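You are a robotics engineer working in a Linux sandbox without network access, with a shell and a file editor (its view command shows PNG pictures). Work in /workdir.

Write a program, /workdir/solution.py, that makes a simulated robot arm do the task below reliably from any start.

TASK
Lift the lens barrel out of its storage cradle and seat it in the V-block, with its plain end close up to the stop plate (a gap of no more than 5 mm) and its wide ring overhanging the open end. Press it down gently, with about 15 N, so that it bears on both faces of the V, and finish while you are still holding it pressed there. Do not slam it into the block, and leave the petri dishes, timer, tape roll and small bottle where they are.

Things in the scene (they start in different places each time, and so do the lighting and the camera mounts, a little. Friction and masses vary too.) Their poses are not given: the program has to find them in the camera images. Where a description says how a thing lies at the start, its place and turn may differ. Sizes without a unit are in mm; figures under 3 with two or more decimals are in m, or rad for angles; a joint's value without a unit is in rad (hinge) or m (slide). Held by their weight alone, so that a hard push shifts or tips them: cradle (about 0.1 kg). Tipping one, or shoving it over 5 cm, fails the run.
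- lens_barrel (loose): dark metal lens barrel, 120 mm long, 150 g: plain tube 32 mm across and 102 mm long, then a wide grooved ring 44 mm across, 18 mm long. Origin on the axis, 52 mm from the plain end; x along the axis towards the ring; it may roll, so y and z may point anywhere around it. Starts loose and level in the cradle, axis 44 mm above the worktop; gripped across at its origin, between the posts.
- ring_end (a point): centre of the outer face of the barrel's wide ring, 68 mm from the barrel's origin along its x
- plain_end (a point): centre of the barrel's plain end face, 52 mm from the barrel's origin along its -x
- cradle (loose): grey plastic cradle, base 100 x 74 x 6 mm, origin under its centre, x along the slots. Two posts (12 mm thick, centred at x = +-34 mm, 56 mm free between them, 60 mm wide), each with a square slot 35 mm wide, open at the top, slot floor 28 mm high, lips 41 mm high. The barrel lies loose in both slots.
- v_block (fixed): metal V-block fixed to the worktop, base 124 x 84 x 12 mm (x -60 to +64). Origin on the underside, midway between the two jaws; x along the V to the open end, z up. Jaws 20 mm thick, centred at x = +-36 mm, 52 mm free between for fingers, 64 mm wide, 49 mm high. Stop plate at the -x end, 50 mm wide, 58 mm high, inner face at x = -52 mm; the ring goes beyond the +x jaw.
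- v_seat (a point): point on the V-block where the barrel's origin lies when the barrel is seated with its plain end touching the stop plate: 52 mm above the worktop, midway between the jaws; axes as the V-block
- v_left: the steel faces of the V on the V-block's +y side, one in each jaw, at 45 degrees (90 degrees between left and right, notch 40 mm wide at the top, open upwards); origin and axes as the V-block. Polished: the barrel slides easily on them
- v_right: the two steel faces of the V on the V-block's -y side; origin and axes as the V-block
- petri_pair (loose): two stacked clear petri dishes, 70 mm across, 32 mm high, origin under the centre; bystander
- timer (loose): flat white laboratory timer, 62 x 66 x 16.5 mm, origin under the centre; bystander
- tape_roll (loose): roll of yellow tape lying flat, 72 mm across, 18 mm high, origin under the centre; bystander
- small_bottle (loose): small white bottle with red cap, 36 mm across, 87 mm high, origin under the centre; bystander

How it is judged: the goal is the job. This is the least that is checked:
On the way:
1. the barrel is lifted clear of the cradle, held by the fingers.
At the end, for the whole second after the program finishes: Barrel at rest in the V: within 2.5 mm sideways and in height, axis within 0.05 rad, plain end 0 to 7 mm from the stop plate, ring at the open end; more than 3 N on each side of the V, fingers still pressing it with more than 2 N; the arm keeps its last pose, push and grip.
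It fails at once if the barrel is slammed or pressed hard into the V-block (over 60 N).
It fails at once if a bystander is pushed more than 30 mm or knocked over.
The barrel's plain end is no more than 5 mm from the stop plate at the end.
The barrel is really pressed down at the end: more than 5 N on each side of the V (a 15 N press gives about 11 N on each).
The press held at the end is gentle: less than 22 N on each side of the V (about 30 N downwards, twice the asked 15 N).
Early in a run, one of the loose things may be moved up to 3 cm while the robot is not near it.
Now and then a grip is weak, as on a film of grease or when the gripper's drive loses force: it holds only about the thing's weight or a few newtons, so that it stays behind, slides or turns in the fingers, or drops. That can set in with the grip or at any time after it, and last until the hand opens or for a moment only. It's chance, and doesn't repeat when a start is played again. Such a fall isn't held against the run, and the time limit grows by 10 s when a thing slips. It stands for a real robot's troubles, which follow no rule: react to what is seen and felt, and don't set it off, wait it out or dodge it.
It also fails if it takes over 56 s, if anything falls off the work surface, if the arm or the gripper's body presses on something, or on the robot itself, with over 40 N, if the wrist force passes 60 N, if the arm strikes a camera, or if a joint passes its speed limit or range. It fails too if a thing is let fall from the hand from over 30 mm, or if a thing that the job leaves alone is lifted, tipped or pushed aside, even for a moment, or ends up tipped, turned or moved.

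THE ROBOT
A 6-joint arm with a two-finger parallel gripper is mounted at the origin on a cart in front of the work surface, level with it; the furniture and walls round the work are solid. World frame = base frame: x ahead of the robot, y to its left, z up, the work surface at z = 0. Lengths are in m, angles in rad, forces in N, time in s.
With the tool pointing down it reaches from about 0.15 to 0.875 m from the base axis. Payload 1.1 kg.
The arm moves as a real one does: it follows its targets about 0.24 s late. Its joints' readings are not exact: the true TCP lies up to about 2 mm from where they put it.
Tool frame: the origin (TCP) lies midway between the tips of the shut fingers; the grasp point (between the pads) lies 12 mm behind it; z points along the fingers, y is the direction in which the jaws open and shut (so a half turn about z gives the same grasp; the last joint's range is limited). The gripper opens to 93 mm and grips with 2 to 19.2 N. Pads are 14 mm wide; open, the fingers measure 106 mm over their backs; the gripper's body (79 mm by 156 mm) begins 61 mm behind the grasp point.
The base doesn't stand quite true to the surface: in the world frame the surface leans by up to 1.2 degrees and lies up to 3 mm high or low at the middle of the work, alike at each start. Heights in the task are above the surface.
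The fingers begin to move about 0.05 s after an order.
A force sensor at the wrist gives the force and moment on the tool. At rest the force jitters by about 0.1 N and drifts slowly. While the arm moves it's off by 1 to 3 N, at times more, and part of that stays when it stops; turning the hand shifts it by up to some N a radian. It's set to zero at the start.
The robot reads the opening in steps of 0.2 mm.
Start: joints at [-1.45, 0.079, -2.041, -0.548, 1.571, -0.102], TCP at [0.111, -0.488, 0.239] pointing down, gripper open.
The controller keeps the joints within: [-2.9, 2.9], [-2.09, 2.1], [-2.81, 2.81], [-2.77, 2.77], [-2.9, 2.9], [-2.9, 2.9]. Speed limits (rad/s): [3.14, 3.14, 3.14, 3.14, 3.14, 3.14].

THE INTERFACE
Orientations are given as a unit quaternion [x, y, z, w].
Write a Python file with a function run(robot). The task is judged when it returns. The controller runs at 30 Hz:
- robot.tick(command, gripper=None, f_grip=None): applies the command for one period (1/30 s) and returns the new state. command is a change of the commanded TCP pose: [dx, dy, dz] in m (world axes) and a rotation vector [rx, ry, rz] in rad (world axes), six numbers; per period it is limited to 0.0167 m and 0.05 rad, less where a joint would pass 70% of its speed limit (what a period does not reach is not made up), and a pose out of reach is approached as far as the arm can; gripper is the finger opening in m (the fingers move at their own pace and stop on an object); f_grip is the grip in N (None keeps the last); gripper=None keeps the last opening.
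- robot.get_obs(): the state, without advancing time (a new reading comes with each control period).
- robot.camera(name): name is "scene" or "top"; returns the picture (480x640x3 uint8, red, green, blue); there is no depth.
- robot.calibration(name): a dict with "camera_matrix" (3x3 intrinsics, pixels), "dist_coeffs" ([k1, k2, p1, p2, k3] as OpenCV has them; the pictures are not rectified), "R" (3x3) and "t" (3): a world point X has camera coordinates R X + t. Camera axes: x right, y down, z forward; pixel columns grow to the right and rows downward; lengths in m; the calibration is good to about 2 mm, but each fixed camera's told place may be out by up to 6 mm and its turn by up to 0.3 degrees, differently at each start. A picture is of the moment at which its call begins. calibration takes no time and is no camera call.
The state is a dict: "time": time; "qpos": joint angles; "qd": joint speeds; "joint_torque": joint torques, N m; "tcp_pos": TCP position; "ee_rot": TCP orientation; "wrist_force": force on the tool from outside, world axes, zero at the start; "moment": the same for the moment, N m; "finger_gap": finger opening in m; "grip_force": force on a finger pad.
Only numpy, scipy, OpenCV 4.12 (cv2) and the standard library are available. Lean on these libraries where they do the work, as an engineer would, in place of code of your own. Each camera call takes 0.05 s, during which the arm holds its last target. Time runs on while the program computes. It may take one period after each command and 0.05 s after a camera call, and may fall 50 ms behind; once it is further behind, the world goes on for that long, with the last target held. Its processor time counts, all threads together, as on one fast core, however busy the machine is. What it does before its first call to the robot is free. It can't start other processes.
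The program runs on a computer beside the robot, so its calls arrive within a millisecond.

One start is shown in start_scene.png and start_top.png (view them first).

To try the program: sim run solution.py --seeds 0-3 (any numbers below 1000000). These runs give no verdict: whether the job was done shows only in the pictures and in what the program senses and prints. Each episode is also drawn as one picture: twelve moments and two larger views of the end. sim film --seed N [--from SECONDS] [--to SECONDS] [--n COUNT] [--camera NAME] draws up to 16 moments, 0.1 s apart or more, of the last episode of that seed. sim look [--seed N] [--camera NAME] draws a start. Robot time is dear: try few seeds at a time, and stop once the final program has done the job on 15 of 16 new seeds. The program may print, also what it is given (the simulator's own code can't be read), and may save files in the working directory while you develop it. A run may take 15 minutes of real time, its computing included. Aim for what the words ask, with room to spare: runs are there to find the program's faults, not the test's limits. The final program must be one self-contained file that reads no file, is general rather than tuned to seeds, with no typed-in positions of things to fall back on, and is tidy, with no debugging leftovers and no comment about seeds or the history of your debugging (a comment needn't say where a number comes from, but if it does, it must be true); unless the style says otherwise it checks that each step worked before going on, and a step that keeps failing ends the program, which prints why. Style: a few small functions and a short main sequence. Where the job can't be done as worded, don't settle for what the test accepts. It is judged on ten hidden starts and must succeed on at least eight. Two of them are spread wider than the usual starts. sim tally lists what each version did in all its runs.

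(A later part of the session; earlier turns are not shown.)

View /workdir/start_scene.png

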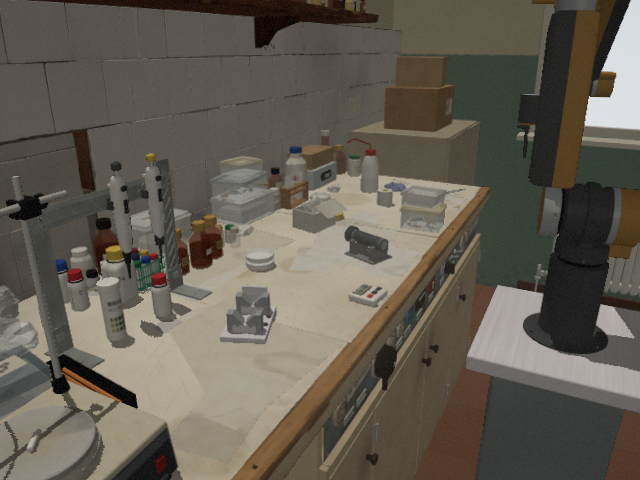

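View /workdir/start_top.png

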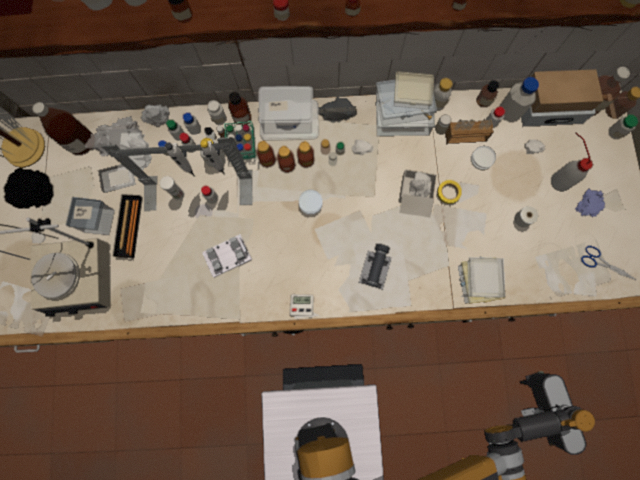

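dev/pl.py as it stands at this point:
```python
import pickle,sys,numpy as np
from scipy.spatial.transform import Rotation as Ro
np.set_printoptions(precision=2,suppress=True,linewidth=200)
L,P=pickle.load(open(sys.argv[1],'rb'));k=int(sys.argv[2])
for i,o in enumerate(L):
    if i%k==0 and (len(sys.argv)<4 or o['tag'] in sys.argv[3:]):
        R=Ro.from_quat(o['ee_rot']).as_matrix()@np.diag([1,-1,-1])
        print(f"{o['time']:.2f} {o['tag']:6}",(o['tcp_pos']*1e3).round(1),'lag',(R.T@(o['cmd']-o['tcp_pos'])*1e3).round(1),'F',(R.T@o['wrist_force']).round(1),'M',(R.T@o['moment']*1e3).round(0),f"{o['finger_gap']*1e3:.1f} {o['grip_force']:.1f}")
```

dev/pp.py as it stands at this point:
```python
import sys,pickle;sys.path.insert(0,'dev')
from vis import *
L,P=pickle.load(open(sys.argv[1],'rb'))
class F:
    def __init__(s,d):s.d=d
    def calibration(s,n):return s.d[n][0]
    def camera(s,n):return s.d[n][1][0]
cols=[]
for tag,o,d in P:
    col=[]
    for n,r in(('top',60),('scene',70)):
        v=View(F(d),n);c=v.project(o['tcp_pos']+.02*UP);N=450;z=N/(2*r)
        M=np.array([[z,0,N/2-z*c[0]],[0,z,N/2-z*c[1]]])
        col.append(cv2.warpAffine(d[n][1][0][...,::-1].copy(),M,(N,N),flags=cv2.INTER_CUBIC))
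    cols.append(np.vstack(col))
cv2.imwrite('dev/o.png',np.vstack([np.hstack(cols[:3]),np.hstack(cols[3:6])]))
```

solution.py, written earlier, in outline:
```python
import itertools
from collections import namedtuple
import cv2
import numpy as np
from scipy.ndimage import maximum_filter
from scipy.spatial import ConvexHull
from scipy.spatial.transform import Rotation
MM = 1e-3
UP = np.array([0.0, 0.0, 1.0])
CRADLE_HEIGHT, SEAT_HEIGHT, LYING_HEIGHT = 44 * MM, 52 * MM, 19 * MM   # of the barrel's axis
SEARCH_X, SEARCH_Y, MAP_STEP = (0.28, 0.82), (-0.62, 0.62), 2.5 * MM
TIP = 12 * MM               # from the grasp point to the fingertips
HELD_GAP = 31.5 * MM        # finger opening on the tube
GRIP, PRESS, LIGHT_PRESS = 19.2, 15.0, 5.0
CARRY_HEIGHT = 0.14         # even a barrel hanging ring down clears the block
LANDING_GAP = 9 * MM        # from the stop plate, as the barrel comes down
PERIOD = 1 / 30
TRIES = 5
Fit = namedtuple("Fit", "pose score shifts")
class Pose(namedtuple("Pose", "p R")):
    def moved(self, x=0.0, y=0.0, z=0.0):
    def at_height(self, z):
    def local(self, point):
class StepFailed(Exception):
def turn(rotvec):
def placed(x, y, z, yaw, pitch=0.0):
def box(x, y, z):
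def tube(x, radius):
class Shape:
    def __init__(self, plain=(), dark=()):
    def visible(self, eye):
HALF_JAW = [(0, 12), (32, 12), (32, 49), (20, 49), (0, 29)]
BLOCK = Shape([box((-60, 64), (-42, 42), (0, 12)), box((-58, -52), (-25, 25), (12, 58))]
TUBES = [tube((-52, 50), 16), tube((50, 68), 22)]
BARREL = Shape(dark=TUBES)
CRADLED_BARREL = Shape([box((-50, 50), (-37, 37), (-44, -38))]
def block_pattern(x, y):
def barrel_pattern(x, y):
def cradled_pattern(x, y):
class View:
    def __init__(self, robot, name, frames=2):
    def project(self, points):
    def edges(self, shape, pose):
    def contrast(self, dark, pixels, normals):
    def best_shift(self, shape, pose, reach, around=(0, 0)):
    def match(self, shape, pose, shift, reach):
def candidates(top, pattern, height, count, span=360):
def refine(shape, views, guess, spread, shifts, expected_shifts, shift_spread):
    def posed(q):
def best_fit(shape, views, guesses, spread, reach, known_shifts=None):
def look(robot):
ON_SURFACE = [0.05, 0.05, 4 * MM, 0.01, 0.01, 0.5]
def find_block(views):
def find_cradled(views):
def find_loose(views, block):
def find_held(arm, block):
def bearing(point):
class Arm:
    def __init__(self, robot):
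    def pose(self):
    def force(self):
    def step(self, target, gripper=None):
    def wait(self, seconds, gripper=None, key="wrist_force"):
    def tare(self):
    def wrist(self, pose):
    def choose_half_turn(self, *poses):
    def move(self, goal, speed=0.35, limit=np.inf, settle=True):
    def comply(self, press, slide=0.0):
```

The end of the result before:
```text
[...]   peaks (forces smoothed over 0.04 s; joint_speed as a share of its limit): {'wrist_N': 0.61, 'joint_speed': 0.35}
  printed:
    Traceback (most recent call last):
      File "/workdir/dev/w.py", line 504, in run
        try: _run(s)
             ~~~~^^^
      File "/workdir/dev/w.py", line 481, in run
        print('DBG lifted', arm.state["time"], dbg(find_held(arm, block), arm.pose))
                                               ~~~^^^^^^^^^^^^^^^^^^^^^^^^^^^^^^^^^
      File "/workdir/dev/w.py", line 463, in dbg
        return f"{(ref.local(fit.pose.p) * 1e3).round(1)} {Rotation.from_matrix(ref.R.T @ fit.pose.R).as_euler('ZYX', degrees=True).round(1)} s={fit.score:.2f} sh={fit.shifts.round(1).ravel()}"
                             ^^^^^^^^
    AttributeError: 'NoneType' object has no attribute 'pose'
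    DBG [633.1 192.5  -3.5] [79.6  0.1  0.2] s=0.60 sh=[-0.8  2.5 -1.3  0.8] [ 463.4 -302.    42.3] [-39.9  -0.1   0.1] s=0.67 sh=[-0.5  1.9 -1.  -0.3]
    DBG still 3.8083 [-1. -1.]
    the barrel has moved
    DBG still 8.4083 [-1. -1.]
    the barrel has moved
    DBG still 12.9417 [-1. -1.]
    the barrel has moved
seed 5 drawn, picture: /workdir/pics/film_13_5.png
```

```bash
cd /workdir; python3 dev/pl.py dev/L3.pkl 3 seat; python3 dev/pl.py dev/L2.pkl 4 seat | tail -60
```

View /workdir/pics/film_12_3.png

```text
11.71 seat   [598.6  87.8 128.2] lag [ 0.4 -0.3 -2.8] F [ 0.2  0.5 -1.8] M [10.  1.  5.] 31.5 19.2
11.81 seat   [598.6  88.  127.5] lag [  0.2  -0.5 -12.3] F [ 0.1  0.9 -2.3] M [26. -4. -0.] 31.5 19.2
11.91 seat   [600.   88.1 124.6] lag [  0.5   0.4 -24.1] F [-0.6 -0.1 -1.4] M [-6.  6. 12.] 31.5 19.2
12.01 seat   [600.3  88.3 115.8] lag [  0.4   0.4 -30.7] F [-0.4  0.2 -1.9] M [ 9. -0.  5.] 31.5 19.2
12.11 seat   [600.1  88.3 102.7] lag [  0.2  -0.2 -29.7] F [-0.2  0.2 -1.3] M [ 6. -2.  1.] 31.5 19.2
12.21 seat   [599.9  88.4  89.2] lag [  0.1  -0.5 -21. ] F [-0.   0.8 -1.5] M [8. 1. 1.] 31.5 19.2
12.31 seat   [599.7  88.4  78.4] lag [  0.   -0.7 -11.7] F [-0.1  0.5 -2.1] M [ 4.  0. 11.] 31.5 19.2
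12.41 seat   [600.   88.5  72.5] lag [ 0.1 -0.4 -9.5] F [-0.6  0.3 -1.9] M [11.  1.  2.] 31.5 19.2
12.51 seat   [600.4  88.5  68.8] lag [  0.2   0.1 -10.7] F [ 0.1  0.6 -1.8] M [ 5. -1.  8.] 31.5 19.2
12.61 seat   [600.6  88.5  64.7] lag [  0.3   0.2 -11.8] F [-0.1  0.3 -2.1] M [ 2.  3. 14.] 31.5 19.2
12.71 seat   [600.5  88.6  59.8] lag [  0.2   0.2 -11.2] F [ 0.   0.2 -1.9] M [ 7. -1. -2.] 31.5 19.2
12.81 seat   [600.6  88.6  55.2] lag [ 0.3  0.3 -8.9] F [ 0.2  0.4 -0.5] M [ 3. -1.  4.] 31.5 19.2
12.91 seat   [601.   88.5  52.1] lag [ 0.5  0.7 -6. ] F [1.1 5.3 9.7] M [ 939. -180.  166.] 31.5 19.2
13.01 seat   [601.9  88.4  51.6] lag [ 0.8  1.5 -5.5] F [ 0.6  7.1 13.2] M [1186. -155.  216.] 31.5 19.3
13.11 seat   [602.3  88.3  51.2] lag [ 1.1  1.8 -5. ] F [-0.2  7.  13.4] M [1146.  -34.  206.] 31.5 19.3
13.21 seat   [602.3  88.3  50.8] lag [ 1.2  1.9 -4.6] F [ 0.1  7.2 13.9] M [1191.  -19.  213.] 31.5 19.3
13.31 seat   [602.4  88.3  50.7] lag [ 1.2  2.  -4.5] F [ 0.4  7.2 14.1] M [1178.  -66.  216.] 31.7 19.3
13.41 seat   [602.5  88.3  50.6] lag [ 1.2  2.  -4.5] F [ 0.   7.3 14.1] M [1203.  -79.  222.] 31.7 19.3
13.51 seat   [602.5  88.3  50.6] lag [ 1.2  2.  -4.4] F [ 0.2  7.3 14.3] M [1200.  -73.  214.] 31.7 19.3
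13.61 seat   [602.5  88.3  50.6] lag [ 1.2  2.  -5. ] F [ 0.3  7.1 13.5] M [1167.  -58.  213.] 31.7 19.3
13.71 seat   [602.5  88.3  50.4] lag [ 1.2  2.  -5.6] F [-0.2  7.4 14.1] M [1222.  -22.  214.] 31.7 19.3
13.81 seat   [602.5  88.2  50. ] lag [ 1.3  2.  -6. ] F [-0.6  7.9 14.2] M [1233.   46.  219.] 31.7 19.3
13.91 seat   [602.6  88.2  49.5] lag [ 1.3  2.2 -6.3] F [ 0.2  7.4 15.4] M [1261.  -70.  209.] 31.7 19.3
14.01 seat   [602.8  88.2  49. ] lag [ 1.4  2.3 -6.2] F [ 0.1  7.4 15.7] M [1234.  -60.  206.] 31.7 19.3
14.11 seat   [602.8  88.4  48.5] lag [ 1.3  2.4 -6.2] F [-1.   3.8  9.6] M [495. -95. 170.] 31.7 19.1
14.21 seat   [601.7  90.2  46. ] lag [-0.9  1.5 -4.3] F [4.3 0.8 2.2] M [ -16. -704.   21.] 31.5 19.2
14.31 seat   [601.5  90.5  45.1] lag [-1.2  1.1 -4.1] F [ 4.8  5.  10.9] M [ 822. -815.   87.] 31.5 19.2
14.41 seat   [601.6  90.5  44.9] lag [-1.2  1.1 -4.3] F [ 4.6  6.  13.3] M [ 994. -821.  122.] 31.5 19.2
14.51 seat   [601.9  90.5  44.6] lag [-1.1  1.2 -4.2] F [ 4.7  6.  13.2] M [ 999. -796.  127.] 31.5 19.2
14.61 seat   [602.   90.5  44.2] lag [-1.   1.3 -4.1] F [ 4.6  6.1 13.4] M [1015. -779.  139.] 31.5 19.2
14.71 seat   [602.1  90.4  43.8] lag [-0.9  1.3 -4.1] F [ 4.6  6.8 13.4] M [1079. -767.  144.] 31.5 19.2
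14.81 seat   [602.2  90.4  43.4] lag [-0.9  1.3 -4. ] F [ 4.1  7.  13.6] M [1100. -734.  151.] 31.5 19.2
14.91 seat   [602.2  90.4  43.2] lag [-0.9  1.4 -4. ] F [ 4.4  6.8 13.7] M [1089. -733.  169.] 31.7 19.2
15.01 seat   [600.8  90.   40. ] lag [-1.  -0.4 -1.5] F [ 1.3  2.3 -0.5] M [ 271. -351.   79.] 31.5 19.2
15.11 seat   [600.4  89.6  38.7] lag [-0.8 -1.2 -1. ] F [ 0.2  1.5 -0.2] M [ 200. -122.   52.] 31.5 19.2
15.21 seat   [600.3  89.4  38. ] lag [-0.6 -1.8 -1. ] F [ 0.1  2.1 -0.1] M [ 266. -104.   69.] 31.5 19.2
15.31 seat   [600.6  89.2  37.3] lag [-0.3 -2.  -1.1] F [ 0.3  2.6 -0.4] M [ 367. -141.   89.] 31.5 19.2
15.41 seat   [601.3  89.2  36.9] lag [-0.  -1.6 -1.5] F [-0.1  2.5 -0.2] M [ 356. -115.   94.] 31.5 19.2
15.51 seat   [601.9  89.2  36.4] lag [ 0.2 -1.4 -1.9] F [1.  7.3 4.9] M [1175. -285.   89.] 31.5 19.2
15.61 seat   [602.   89.1  36.3] lag [ 0.3 -1.2 -2.3] F [ 2.1 12.6  9.8] M [2039. -413.   64.] 31.5 19.2
15.71 seat   [601.7  89.   35.5] lag [ 0.3 -1.1 -2. ] F [ 1.6 15.  10.5] M [2486. -421.   55.] 31.5 19.2
15.81 seat   [601.4  88.8  34.7] lag [ 0.3 -0.8 -1.6] F [ 2.4 17.7 11.2] M [2932. -512.   42.] 31.5 19.2
15.91 seat   [601.2  88.7  34.2] lag [ 0.4 -0.4 -1.5] F [ 2.5 16.6 11. ] M [2783. -529.   38.] 31.5 19.2
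16.01 seat   [601.2  88.7  34.2] lag [ 0.4  0.3 -1.8] F [ 2.7 15.4 11.1] M [2565. -557.   55.] 31.5 19.2
16.11 seat   [601.2  88.7  34.1] lag [ 0.3  0.8 -2.2] F [ 2.5 14.1 10.2] M [2267. -527.   50.] 31.5 19.2
16.21 seat   [601.2  88.7  34.1] lag [ 0.3  1.2 -2.7] F [ 2.3 12.4 10. ] M [2010. -510.   65.] 31.5 19.2
16.31 seat   [601.2  88.7  34.1] lag [ 0.4  1.5 -3.1] F [ 2.5 11.4 10.3] M [1846. -515.   56.] 31.5 19.2
16.41 seat   [601.2  88.7  34.1] lag [ 0.4  1.8 -3.5] F [ 2.4 11.2 10.6] M [1738. -523.   53.] 31.5 19.2
16.51 seat   [601.1  88.7  33.9] lag [ 0.4  2.  -3.7] F [ 2.3 10.5 10.4] M [1651. -518.   48.] 31.5 19.2
16.61 seat   [601.   88.7  33.6] lag [ 0.4  2.1 -3.8] F [ 2.7  9.9 10.3] M [1565. -516.   52.] 31.5 19.2
16.71 seat   [600.9  88.6  33.3] lag [ 0.4  2.2 -4. ] F [ 2.4 10.  10.5] M [1534. -509.   41.] 31.5 19.2
16.81 seat   [600.7  88.5  32.9] lag [ 0.4  2.2 -4. ] F [ 2.5  9.9 10.2] M [1500. -494.   48.] 31.5 19.2
16.91 seat   [600.6  88.4  32.5] lag [ 0.4  2.2 -4.1] F [ 2.7  9.4 10.2] M [1493. -498.   47.] 31.5 19.2
17.01 seat   [600.4  88.4  32.1] lag [ 0.4  2.2 -4.1] F [ 2.6  9.7 10.6] M [1481. -492.   40.] 31.5 19.2
17.11 seat   [600.2  88.3  31.6] lag [ 0.4  2.1 -4. ] F [ 2.5  9.2 10.3] M [1483. -484.   35.] 31.5 19.2
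17.21 seat   [600.   88.2  31.1] lag [ 0.4  2.  -4. ] F [ 2.2  9.3 10.1] M [1480. -472.   42.] 31.5 19.2
17.31 seat   [599.8  88.2  30.6] lag [ 0.4  2.  -4. ] F [ 2.6  9.3 10.1] M [1501. -476.   37.] 31.5 19.2
14.07 seat   [507.8 221.6  49.1] lag [ 0.2  0.1 -7.3] F [ 0.1  0.1 -1.1] M [ -0. -16.  -2.] 31.5 19.2
14.21 seat   [507.7 221.5  44.8] lag [ 0.3  0.  -3. ] F [-0.1  0.4 -1.4] M [ 3. -9.  1.] 31.5 19.2
14.34 seat   [507.7 221.6  43.2] lag [ 0.2  0.1 -1.3] F [ 0.5  0.3 -1.6] M [  1. -10.   4.] 31.5 19.2
14.47 seat   [507.8 221.6  42.7] lag [ 0.1  0.2 -0.9] F [ 0.1  0.2 -1.3] M [  2. -10.   4.] 31.5 19.2
14.61 seat   [507.9 221.6  42.6] lag [ 0.1  0.2 -0.7] F [ 0.2  0.1 -1.1] M [  1. -13.   3.] 31.5 19.2
14.74 seat   [507.8 221.6  42.4] lag [ 0.1  0.1 -0.6] F [ 0.3  0.3 -1. ] M [ 1. -7.  3.] 31.5 19.2
14.88 seat   [507.8 221.6  42.4] lag [ 0.1  0.1 -1.3] F [ 0.2  0.3 -1.3] M [ 4. -8. -2.] 31.5 19.2
15.01 seat   [507.8 221.6  41.9] lag [ 0.1  0.1 -1.9] F [ 0.3  0.3 -1.1] M [  6. -11.   4.] 31.5 19.2
15.14 seat   [507.7 221.6  41. ] lag [ 0.2  0.  -2.1] F [ 0.3  0.2 -1.1] M [  1. -12.  -2.] 31.5 19.2
15.28 seat   [507.7 221.6  40. ] lag [ 0.2  0.  -2.1] F [ 0.   0.5 -1.3] M [  7. -10.   6.] 31.5 19.2
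15.41 seat   [507.7 221.6  38.9] lag [ 0.2  0.  -2.2] F [ 0.1  0.2 -0.9] M [-3. -9.  1.] 31.5 19.2
15.54 seat   [507.7 221.6  37.9] lag [ 0.2  0.  -2.2] F [ 0.1  0.6 -1.1] M [ -2. -12.  -5.] 31.5 19.2
15.68 seat   [507.7 221.6  36.8] lag [ 0.3  0.1 -2.2] F [ 0.5  0.3 -1. ] M [ -2. -13.   5.] 31.5 19.2
15.81 seat   [508.1 221.6  36.3] lag [ 0.1  0.4 -2.1] F [ 0.2 -1.4  0.9] M [-270.   -2.    3.] 31.5 19.2
15.94 seat   [508.5 221.6  36. ] lag [-0.5  0.6 -1.9] F [ 0.1 -2.3  2.7] M [-450.   43.   -1.] 31.5 19.2
16.07 seat   [508.8 221.6  35.8] lag [-1.3  0.5 -1.8] F [-0.  -3.   3.8] M [-576.   46.    1.] 31.5 19.2
16.21 seat   [508.8 221.6  35.7] lag [-2.1  0.3 -1.6] F [ 0.9 -3.4  3.4] M [-597. -141.   -2.] 31.5 19.2
16.34 seat   [508.9 220.8  35.4] lag [-2.3  0.3 -1.4] F [ 0.8 -3.4  3.1] M [-625. -169.    2.] 31.5 19.2
16.48 seat   [508.8 219.7  35. ] lag [-1.9  0.2 -1.1] F [ 1.2 -4.2  3.1] M [-698. -190.   -3.] 31.5 19.2
16.61 seat   [508.7 218.5  34.8] lag [-1.6  0.1 -0.9] F [ 1.6 -4.1  3.7] M [-768. -203.    3.] 31.5 19.2
16.74 seat   [508.6 217.5  34.5] lag [-1.5 -0.1 -0.6] F [ 1.2 -4.8  4.3] M [-825. -225.   -9.] 31.5 19.2
16.88 seat   [508.6 217.   34.3] lag [-1.7 -0.4 -0.4] F [ 2.6 -4.   3.8] M [-744. -468.   -7.] 31.5 19.2
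17.01 seat   [508.6 217.   34.3] lag [-2.5 -0.8 -0.4] F [ 4.7 -3.5  3.3] M [-651. -781.  -13.] 31.5 19.2
17.14 seat   [508.6 216.9  34.3] lag [ 0.1 -1.1 -0.5] F [ 6.6 -3.2  3.1] M [ -556. -1077.   -16.] 31.5 19.2
17.27 seat   [508.6 217.   34.3] lag [ 0.5 -1.4 -0.5] F [ 6.2 -2.4  2.9] M [ -470. -1037.    -2.] 31.5 19.2
17.41 seat   [508.7 216.9  34.2] lag [ 0.9 -1.5 -0.4] F [ 4.6 -1.6  2.8] M [-351. -725.   20.] 31.5 19.2
17.54 seat   [509.1 216.7  33.8] lag [ 1.4 -1.3 -0.1] F [ 3.5 -1.7  2.3] M [-314. -581.   11.] 31.5 19.2
17.68 seat   [509.4 216.6  33.5] lag [ 1.8 -1.1  0.2] F [-0.2  1.3  6. ] M [195.  12. 115.] 31.5 19.2
17.81 seat   [509.4 216.6  33.5] lag [ 2.2 -0.9  0.4] F [-2.1  2.7  7.8] M [412. 317. 131.] 31.5 19.2
17.94 seat   [509.4 216.9  33.5] lag [ 2.3 -0.7  0.6] F [-1.9  2.1  6.8] M [284. 273. 134.] 31.5 19.2
18.07 seat   [509.5 217.1  33.5] lag [ 2.5 -0.6  0.8] F [-1.4  0.7  5.2] M [ 90. 217. 136.] 31.5 19.2
18.21 seat   [509.6 217.5  33.5] lag [ 2.5 -0.6  0.8] F [-1.2  0.4  3.7] M [ 25. 150. 121.] 31.5 19.2
18.34 seat   [509.8 218.1  33.6] lag [-0.3 -0.7  0.4] F [-0.3 -0.2  1.8] M [-53.  70.  77.] 31.5 19.2
18.48 seat   [509.8 218.3  33.6] lag [-0.4 -0.7 -0.5] F [-0.1  0.3  0.3] M [-23.  43.  52.] 31.5 19.2
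18.61 seat   [510.  218.5  33.6] lag [-0.7 -0.6 -1.4] F [-0.3  1.3  0.9] M [135.  40.  63.] 31.5 19.2
18.74 seat   [510.2 218.7  33.5] lag [-0.9 -0.4 -2.1] F [-1.2  4.1  6. ] M [628. 250.  70.] 31.5 19.2
18.88 seat   [510.2 218.9  33.4] lag [-1.1  0.1 -2.4] F [-2.5  6.9 10.1] M [1084.  416.   73.] 31.5 19.2
19.01 seat   [510.3 219.   33.4] lag [-1.2  0.8 -2.6] F [-2.9  7.8 12.2] M [1236.  502.   75.] 31.5 19.2
19.14 seat   [510.3 219.   33.4] lag [-1.2  1.4 -2.7] F [-2.3  6.8 11.8] M [1093.  382.   76.] 31.5 19.2
19.27 seat   [510.3 219.   33.4] lag [-1.2  2.  -2.9] F [-1.3  5.2 10.2] M [835. 180.  94.] 31.5 19.2
19.41 seat   [510.3 219.   33.4] lag [-1.3  2.4 -3.1] F [0.1 3.8 9.1] M [610.  17. 118.] 31.5 19.2
19.54 seat   [510.3 219.   33.4] lag [-1.3  2.7 -3.4] F [0.1 2.5 9.2] M [402.  81. 131.] 31.5 19.2
19.68 seat   [510.3 219.   33.4] lag [-1.3  2.9 -3.7] F [-0.8  2.5  9.9] M [385. 131. 142.] 31.5 19.2
19.81 seat   [510.3 219.   33.4] lag [-1.3  3.1 -3.9] F [-1.   2.7 11. ] M [416. 216. 151.] 31.5 19.2
19.94 seat   [510.3 219.   33.4] lag [-1.3  3.4 -4.1] F [-1.2  2.7 11.9] M [418. 285. 153.] 31.5 19.2
20.07 seat   [510.4 219.   33.4] lag [-1.4  3.6 -4.2] F [-1.5  2.2 12.1] M [359. 283. 114.] 31.5 19.2
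20.21 seat   [510.4 219.   33.4] lag [-1.3  3.8 -4.3] F [-1.7  2.2 12.3] M [309. 289. 112.] 31.5 19.2
20.34 seat   [510.4 219.   33.4] lag [-1.3  3.9 -4.4] F [-2.   1.6 12.3] M [263. 303. 123.] 31.5 19.2
20.48 seat   [510.4 219.   33.4] lag [-1.4  4.1 -4.5] F [-1.8  1.4 12.5] M [223. 309. 127.] 31.5 19.2
20.61 seat   [510.4 219.   33.4] lag [-1.4  4.2 -4.6] F [-1.4  0.9 12.1] M [126. 255.  90.] 31.5 19.2
20.74 seat   [510.4 219.   33.4] lag [-1.4  4.3 -4.6] F [-1.9  1.3 12.9] M [159. 312.  97.] 31.5 19.2
20.88 seat   [510.4 219.1  33.4] lag [-1.4  4.4 -4.7] F [-1.7  1.  13. ] M [155. 329.  85.] 31.5 19.2
21.01 seat   [510.4 219.1  33.4] lag [-1.4  4.5 -4.8] F [-1.9  0.9 13.2] M [135. 338. 107.] 31.5 19.2
21.14 seat   [510.4 219.1  33.4] lag [-1.4  4.5 -4.8] F [-1.8  0.9 13. ] M [124. 346. 106.] 31.5 19.2
21.27 seat   [510.4 219.1  33.4] lag [-1.4  4.5 -4.8] F [-1.9  0.8 13.2] M [113. 352. 102.] 31.5 19.2
21.41 seat   [510.4 219.1  33.4] lag [-1.4  4.5 -4.8] F [-2.2  0.7 13.2] M [108. 353. 102.] 31.5 19.2
21.54 seat   [510.4 219.1  33.4] lag [-1.4  4.5 -4.8] F [-1.6  0.6 13.2] M [106. 355. 100.] 31.5 19.2
21.68 seat   [510.4 219.   33.3] lag [-1.4  4.5 -4.7] F [-1.9  0.7 13.1] M [110. 348. 100.] 31.5 19.2
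21.81 seat   [510.4 219.1  33.4] lag [-1.4  4.5 -4.8] F [-1.8  1.  13.1] M [111. 351.  96.] 31.5 19.2
21.94 seat   [510.4 219.1  33.4] lag [-1.4  4.5 -4.8] F [-2.   0.8 13.3] M [110. 356. 102.] 31.5 19.2
```

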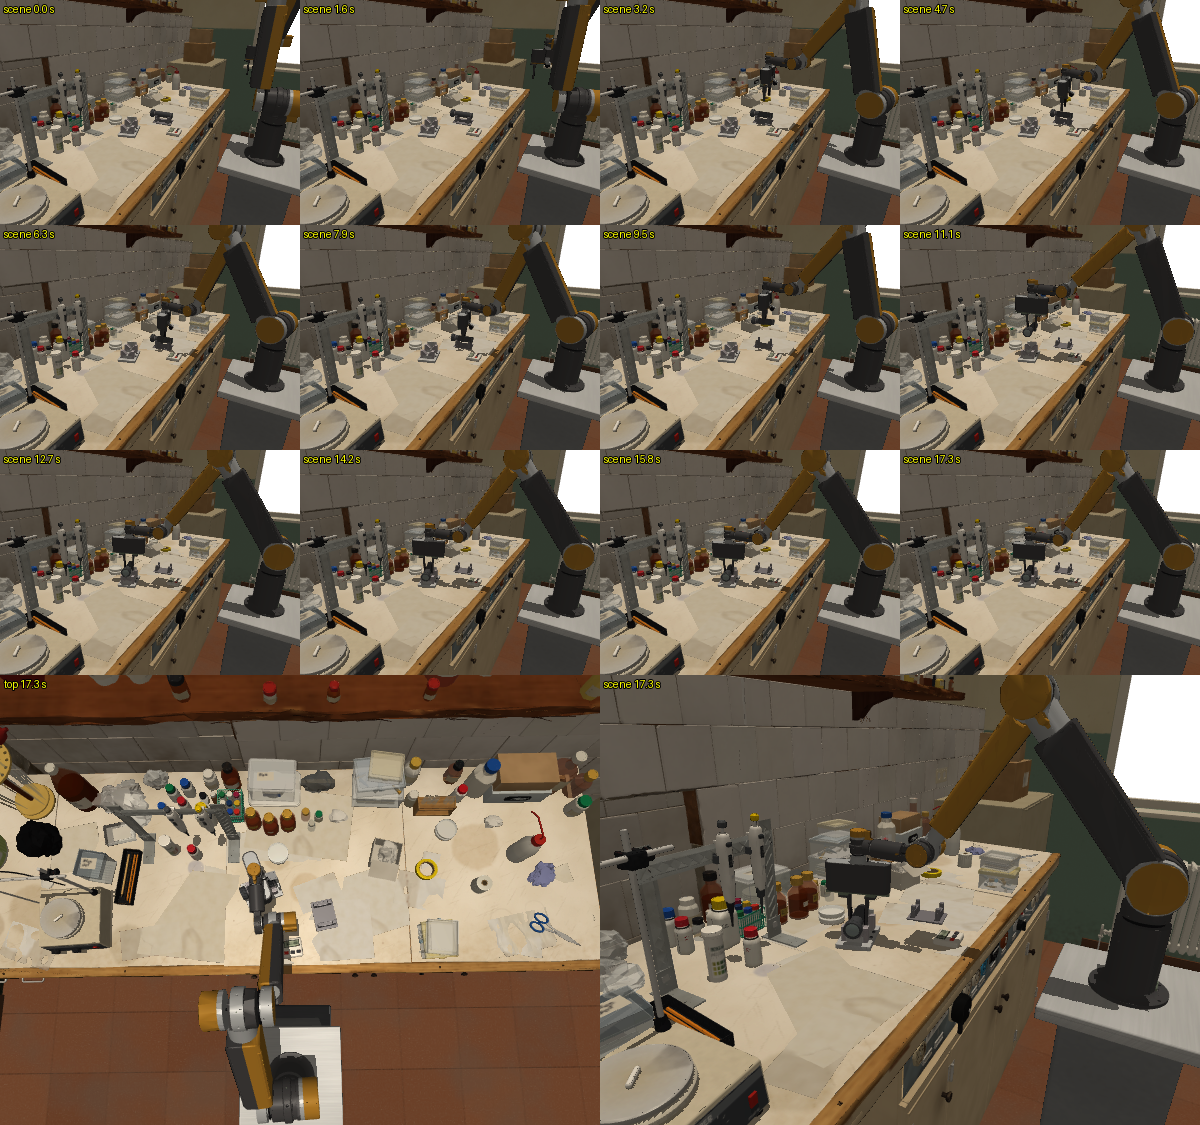

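```bash
cd /workdir; python3 dev/pl.py dev/L3.pkl 1 close_on_barrel; python3 dev/pl.py dev/L3.pkl 4 pick | tail -12
cat > dev/pp.py <<'E'
import sys,pickle;sys.path.insert(0,'.')
from solution import *
L,(P,C)=pickle.load(open(sys.argv[1],'rb'))
class F:
    def __init__(s,im):s.im=im
    def calibration(s,n):return C[n]
    def camera(s,n):return s.im
T=[]
for n,o,im in P[::2]:
    v=View(F(im),n);c=v.project(o['tcp_pos']-.02*UP);N=450;z=N/170
    if np.hypot(*o['tcp_pos'][:2])<.33 or o['time']<.5: c=v.project(np.array([.5,0,0]));z=N/330
    M=np.array([[z,0,N/2-z*c[0]],[0,z,N/2-z*c[1]]])
    t=cv2.warpAffine(im[...,::-1].copy(),M,(N,N),flags=cv2.INTER_CUBIC);cv2.putText(t,f"{o['time']:.1f}",(5,20),0,.7,(0,255,255),2);T.append(t)
T=T[-16:]
while len(T)%4:T.append(T[0]*0)
cv2.imwrite('dev/o.png',np.vstack([np.hstack(T[i:i+4]) for i in range(0,len(T),4)]))
E
python3 dev/pp.py dev/L3.pkl; sim film --seed 3 --from 12.4 --to 15.5 --n 6 --camera scene
```

View /workdir/dev/o.png

```text
5.84 close_on_barrel [ 510.9 -111.6   29.8] lag [ 0.   0.1 -0.8] F [-0.1 -0.4 -0.2] M [ 11. -10.  -6.] 63.9 0.0
5.88 close_on_barrel [ 510.9 -111.6   29.7] lag [ 0.   0.1 -0.7] F [ 0.1  0.1 -0.3] M [11. -0.  6.] 63.9 0.0
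5.91 close_on_barrel [ 510.9 -111.6   29.7] lag [ 0.   0.1 -0.7] F [-0.1 -0.1 -0.3] M [10.  0. -2.] 63.9 0.0
5.94 close_on_barrel [ 511.  -111.6   29.7] lag [-0.   0.1 -0.6] F [ 0.1  0.  -0.4] M [ 7. -8. -2.] 63.9 0.0
5.97 close_on_barrel [ 511.  -111.6   29.7] lag [-0.   0.1 -0.6] F [ 0.2 -0.2 -0.3] M [  8. -10.  -8.] 63.9 0.0
6.01 close_on_barrel [ 510.9 -111.6   29.6] lag [ 0.   0.1 -0.6] F [-0.1  0.  -0.3] M [11. -5.  0.] 63.9 0.0
6.04 close_on_barrel [ 510.9 -111.6   29.6] lag [ 0.   0.1 -0.5] F [-0.2 -0.2 -0.1] M [15. -6. -1.] 63.7 0.0
6.08 close_on_barrel [ 510.9 -111.6   29.6] lag [ 0.   0.1 -0.5] F [-0.1 -0.3 -0.1] M [11. -3. -6.] 62.7 0.0
6.11 close_on_barrel [ 510.9 -111.6   29.5] lag [ 0.   0.1 -0.5] F [-0.2 -0.  -0. ] M [10. -5.  4.] 61.8 0.0
6.14 close_on_barrel [ 510.9 -111.6   29.5] lag [ 0.   0.1 -0.5] F [ 0.  -0.1 -0.4] M [ 5. -2. -0.] 60.6 0.0
6.17 close_on_barrel [ 510.9 -111.6   29.5] lag [ 0.1  0.1 -0.4] F [-0.  -0.1 -0.1] M [14. -6. -3.] 59.5 0.0
6.21 close_on_barrel [ 510.9 -111.6   29.5] lag [ 0.   0.1 -0.4] F [-0.1 -0.3 -0.1] M [10. -6.  9.] 58.3 0.0
6.24 close_on_barrel [ 510.9 -111.6   29.5] lag [ 0.   0.1 -0.4] F [-0.2 -0.2  0. ] M [ 7. -7. -2.] 57.1 0.0
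6.28 close_on_barrel [ 510.9 -111.6   29.5] lag [ 0.   0.1 -0.5] F [-0.1 -0.3 -0.4] M [ 9. -9.  3.] 55.9 0.0
6.31 close_on_barrel [ 510.9 -111.6   29.5] lag [ 0.   0.1 -0.4] F [-0.1  0.   0. ] M [  6. -11.   3.] 54.8 0.0
6.34 close_on_barrel [ 510.9 -111.6   29.5] lag [ 0.   0.1 -0.4] F [-0.1 -0.1 -0.1] M [10. -8. -2.] 53.6 0.0
6.38 close_on_barrel [ 510.9 -111.6   29.5] lag [ 0.   0.1 -0.4] F [-0.2  0.  -0.3] M [  8. -12.   3.] 52.4 0.0
6.41 close_on_barrel [ 510.9 -111.6   29.4] lag [ 0.   0.1 -0.4] F [ 0.2  0.1 -0.2] M [11. -7.  1.] 51.2 0.0
6.44 close_on_barrel [ 510.9 -111.6   29.4] lag [ 0.1  0.1 -0.4] F [ 0.   0.1 -0.2] M [13. -3.  3.] 50.1 0.0
6.47 close_on_barrel [ 510.9 -111.6   29.4] lag [ 0.   0.1 -0.4] F [-0.4 -0.2 -0.2] M [ 5. -5.  2.] 48.9 0.0
6.51 close_on_barrel [ 510.9 -111.6   29.4] lag [ 0.1  0.1 -0.4] F [ 0.1 -0.   0.1] M [ 15. -15.  -2.] 47.7 0.0
6.54 close_on_barrel [ 510.9 -111.6   29.5] lag [ 0.   0.1 -0.4] F [-0.1  0.  -0.2] M [ 3. -9. -0.] 46.3 0.0
6.58 close_on_barrel [ 510.9 -111.6   29.5] lag [ 0.1  0.1 -0.4] F [ 0.   0.1 -0.3] M [10. -8. -1.] 45.1 0.0
6.61 close_on_barrel [ 510.9 -111.5   29.5] lag [ 0.   0.1 -0.4] F [-0.1  0.8  0. ] M [144.   2.  -0.] 43.9 0.3
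6.64 close_on_barrel [ 510.9 -111.6   29.4] lag [ 0.1  0.1 -0.4] F [-0.3 -0.1 -0.1] M [14. -1.  1.] 42.8 0.0
6.67 close_on_barrel [ 510.9 -111.6   29.4] lag [ 0.1  0.1 -0.4] F [-0.3 -0.2 -0.1] M [ 2. -1. -3.] 42.1 0.0
6.71 close_on_barrel [ 510.9 -111.6   29.5] lag [ 0.  -0.1 -0.4] F [-0.  -0.1 -0.2] M [ 11. -15.  -0.] 41.6 0.0
6.74 close_on_barrel [ 510.9 -111.6   29.4] lag [ 0.1 -0.7 -0.4] F [-0.   0.  -0.1] M [14. -9. -3.] 41.4 0.0
6.78 close_on_barrel [ 510.9 -111.6   29.4] lag [ 0.  -1.5 -0.4] F [-0.1  0.3 -0. ] M [32. -7.  4.] 41.1 0.0
6.81 close_on_barrel [ 510.9 -111.6   29.4] lag [ 0.1 -2.5 -0.4] F [0.  0.3 0.2] M [14. -9. -0.] 41.1 0.0
6.84 close_on_barrel [ 510.9 -111.6   29.4] lag [ 0.1 -3.5 -0.4] F [-0.2 -0.  -0.2] M [15. -6.  6.] 41.1 0.0
6.88 close_on_barrel [ 510.9 -111.6   29.4] lag [ 0.1 -4.5 -0.3] F [-0.2  0.1  0. ] M [ 19. -14.  -8.] 41.1 0.0
6.91 close_on_barrel [ 510.8 -111.8   29.3] lag [ 0.2 -5.1 -0.2] F [-0.1  0.4  0.2] M [ 83. -13.   1.] 41.1 0.2
6.94 close_on_barrel [ 510.8 -112.2   29.2] lag [ 0.2 -5.4 -0.1] F [-0.4  0.9 -0. ] M [140.   5. -10.] 41.1 0.3
6.97 close_on_barrel [ 511.  -112.8   29.2] lag [ 0.2 -5.  -0.2] F [-0.2  1.  -0.1] M [140.   3.  -2.] 41.1 0.3
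7.01 close_on_barrel [ 511.1 -113.4   29.2] lag [ 0.2 -4.3 -0.1] F [-0.2  0.5 -0.1] M [122.  -1.  -4.] 41.1 0.3
7.04 close_on_barrel [ 511.2 -114.1   29.2] lag [ 0.2 -3.6 -0.2] F [-0.4  0.  -0.2] M [106.   4.  -5.] 41.1 0.3
7.08 close_on_barrel [ 511.4 -114.8   29.2] lag [ 0.2 -2.9 -0.2] F [-0.4  0.1 -0.2] M [84. -7.  1.] 41.1 0.3
7.11 close_on_barrel [ 511.5 -115.4   29.3] lag [ 0.2 -2.2 -0.2] F [-0.2  0.3 -0.4] M [87. -3. -5.] 41.1 0.2
7.14 close_on_barrel [ 511.6 -115.9   29.2] lag [ 0.2 -1.7 -0.2] F [-0.4  0.5 -0.7] M [82. -6. -1.] 41.1 0.2
7.17 close_on_barrel [ 511.7 -116.3   29.3] lag [ 0.2 -1.3 -0.2] F [-0.6  0.3 -0.6] M [84.  3. -3.] 41.1 0.2
7.21 close_on_barrel [ 511.8 -116.7   29.3] lag [ 0.2 -1.  -0.2] F [-0.2  0.6 -0.4] M [86. -1.  0.] 41.1 0.2
7.24 close_on_barrel [ 511.8 -116.9   29.3] lag [ 0.2 -0.7 -0.3] F [ 0.   0.3 -0.5] M [93. -1. -2.] 41.1 0.3
7.28 close_on_barrel [ 511.9 -117.1   29.4] lag [ 0.2 -0.5 -0.3] F [-0.4  0.5 -0.6] M [87. -2. -8.] 41.1 0.3
7.31 close_on_barrel [ 511.9 -117.2   29.4] lag [ 0.1 -0.4 -0.3] F [-0.4  0.1 -0.7] M [88.  2.  4.] 41.1 0.3
7.34 close_on_barrel [ 511.9 -117.4   29.4] lag [ 0.1 -0.3 -0.3] F [-0.3  0.3 -0.2] M [87.  4. -2.] 41.1 0.3
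7.38 close_on_barrel [ 512.  -117.5   29.4] lag [ 0.1 -0.2 -0.4] F [-0.7  0.4 -0.2] M [89.  4. -4.] 41.1 0.3
7.41 close_on_barrel [ 512.  -117.5   29.4] lag [ 0.1 -0.1 -0.3] F [-0.3  0.6 -0.7] M [95.  9. -8.] 41.1 0.3
7.44 close_on_barrel [ 512.  -117.5   29.4] lag [ 0.1 -0.1 -0.4] F [-0.1  1.7 -0.5] M [227. -25.  -4.] 40.0 0.4
7.47 close_on_barrel [ 512.  -117.5   29.4] lag [ 0.1 -0.1 -0.3] F [-0.2  0.8 -0.7] M [122.  -2.  -2.] 34.8 0.2
7.51 close_on_barrel [ 511.9 -117.8   29.4] lag [ 0.2  0.2 -0.3] F [-0.7 -1.1 -1.3] M [-105.   18.   -6.] 31.5 19.2
7.54 close_on_barrel [ 512.  -117.9   29.4] lag [ 0.2  0.2 -0.4] F [-0.3 -0.2 -1.1] M [15. -6. -3.] 31.5 19.2
7.58 close_on_barrel [ 511.9 -117.9   29.4] lag [ 0.2  0.2 -0.3] F [-0.3 -0.  -1.3] M [ 29. -11.   3.] 31.5 19.2
7.61 close_on_barrel [ 512.  -117.9   29.4] lag [ 0.2  0.3 -0.4] F [-0.2 -0.  -1.3] M [ 28. -12.   4.] 31.5 19.2
7.64 close_on_barrel [ 512.  -117.9   29.4] lag [ 0.2  0.3 -0.3] F [-0.5 -0.1 -1.5] M [ 35. -10.  -1.] 31.5 19.2
7.67 close_on_barrel [ 511.9 -117.9   29.4] lag [ 0.2  0.3 -0.3] F [-0.2  0.1 -1.2] M [39. -5.  2.] 31.5 19.2
7.71 close_on_barrel [ 512.  -117.9   29.4] lag [ 0.2  0.3 -0.4] F [-0.4  0.  -1.1] M [30. -5.  1.] 31.5 19.2
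7.74 close_on_barrel [ 512.  -117.9   29.4] lag [ 0.2  0.3 -0.4] F [-0.2 -0.1 -1.4] M [34. -3. -3.] 31.5 19.2
7.78 close_on_barrel [ 512.  -117.9   29.5] lag [ 0.2  0.3 -0.4] F [-0.3 -0.4 -1.5] M [31.  2.  9.] 31.5 19.2
5.58 pick   [ 510.9 -111.6   31.4] lag [ 0.1  0.1 -2.3] F [-0.2 -0.1 -0.3] M [11. -4.  8.] 63.9 0.0
5.71 pick   [ 510.9 -111.6   30.2] lag [ 0.1  0.1 -1.2] F [-0.1  0.1 -0. ] M [ 6. -6. -1.] 63.9 0.0
7.84 pick   [ 512.  -117.9   29.4] lag [0.2 0.3 1. ] F [-0.3  0.1 -1.5] M [24. 10. -3.] 31.5 19.2
7.97 pick   [ 511.8 -117.8   29.5] lag [ 0.3  0.1 10.5] F [ 0.   0.  -1.9] M [ -3. -39.   2.] 31.5 19.2
8.11 pick   [ 511.5 -117.7   34.3] lag [ 0.6 -0.1 21.9] F [-0.2 -0.4 -1.8] M [ 8.  7. -5.] 31.5 19.2
8.24 pick   [ 511.7 -117.7   46.7] lag [ 0.4 -0.1 29.1] F [-0.4 -0.  -2.2] M [15.  1. -1.] 31.5 19.2
8.38 pick   [ 511.9 -117.8   63.5] lag [ 0.2  0.  32.3] F [-0.4 -0.4 -1.8] M [10.  4. -1.] 31.5 19.2
8.51 pick   [ 512.1 -117.8   82.4] lag [ 0.   0.1 30.8] F [ 0.1 -0.5 -1.8] M [13. 12. -4.] 31.5 19.2
8.64 pick   [ 512.3 -117.9  100.7] lag [-0.1  0.3 24. ] F [-0.6  0.3 -1.7] M [13.  7.  1.] 31.5 19.2
8.78 pick   [ 512.4 -118.   115.4] lag [-0.2  0.3 12.3] F [-0.4  0.4 -1.7] M [19.  9. -5.] 31.5 19.2
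8.91 pick   [ 512.3 -117.9  123.5] lag [-0.1  0.3  4.1] F [-0.5 -0.1 -1.8] M [ 8. 11. -0.] 31.5 19.2
9.04 pick   [ 512.  -117.8  126.2] lag [0.1 0.2 1.5] F [-0.3  0.2 -1.8] M [10. 18. -4.] 31.5 19.2
picture: /workdir/pics/part_0_3.png
```

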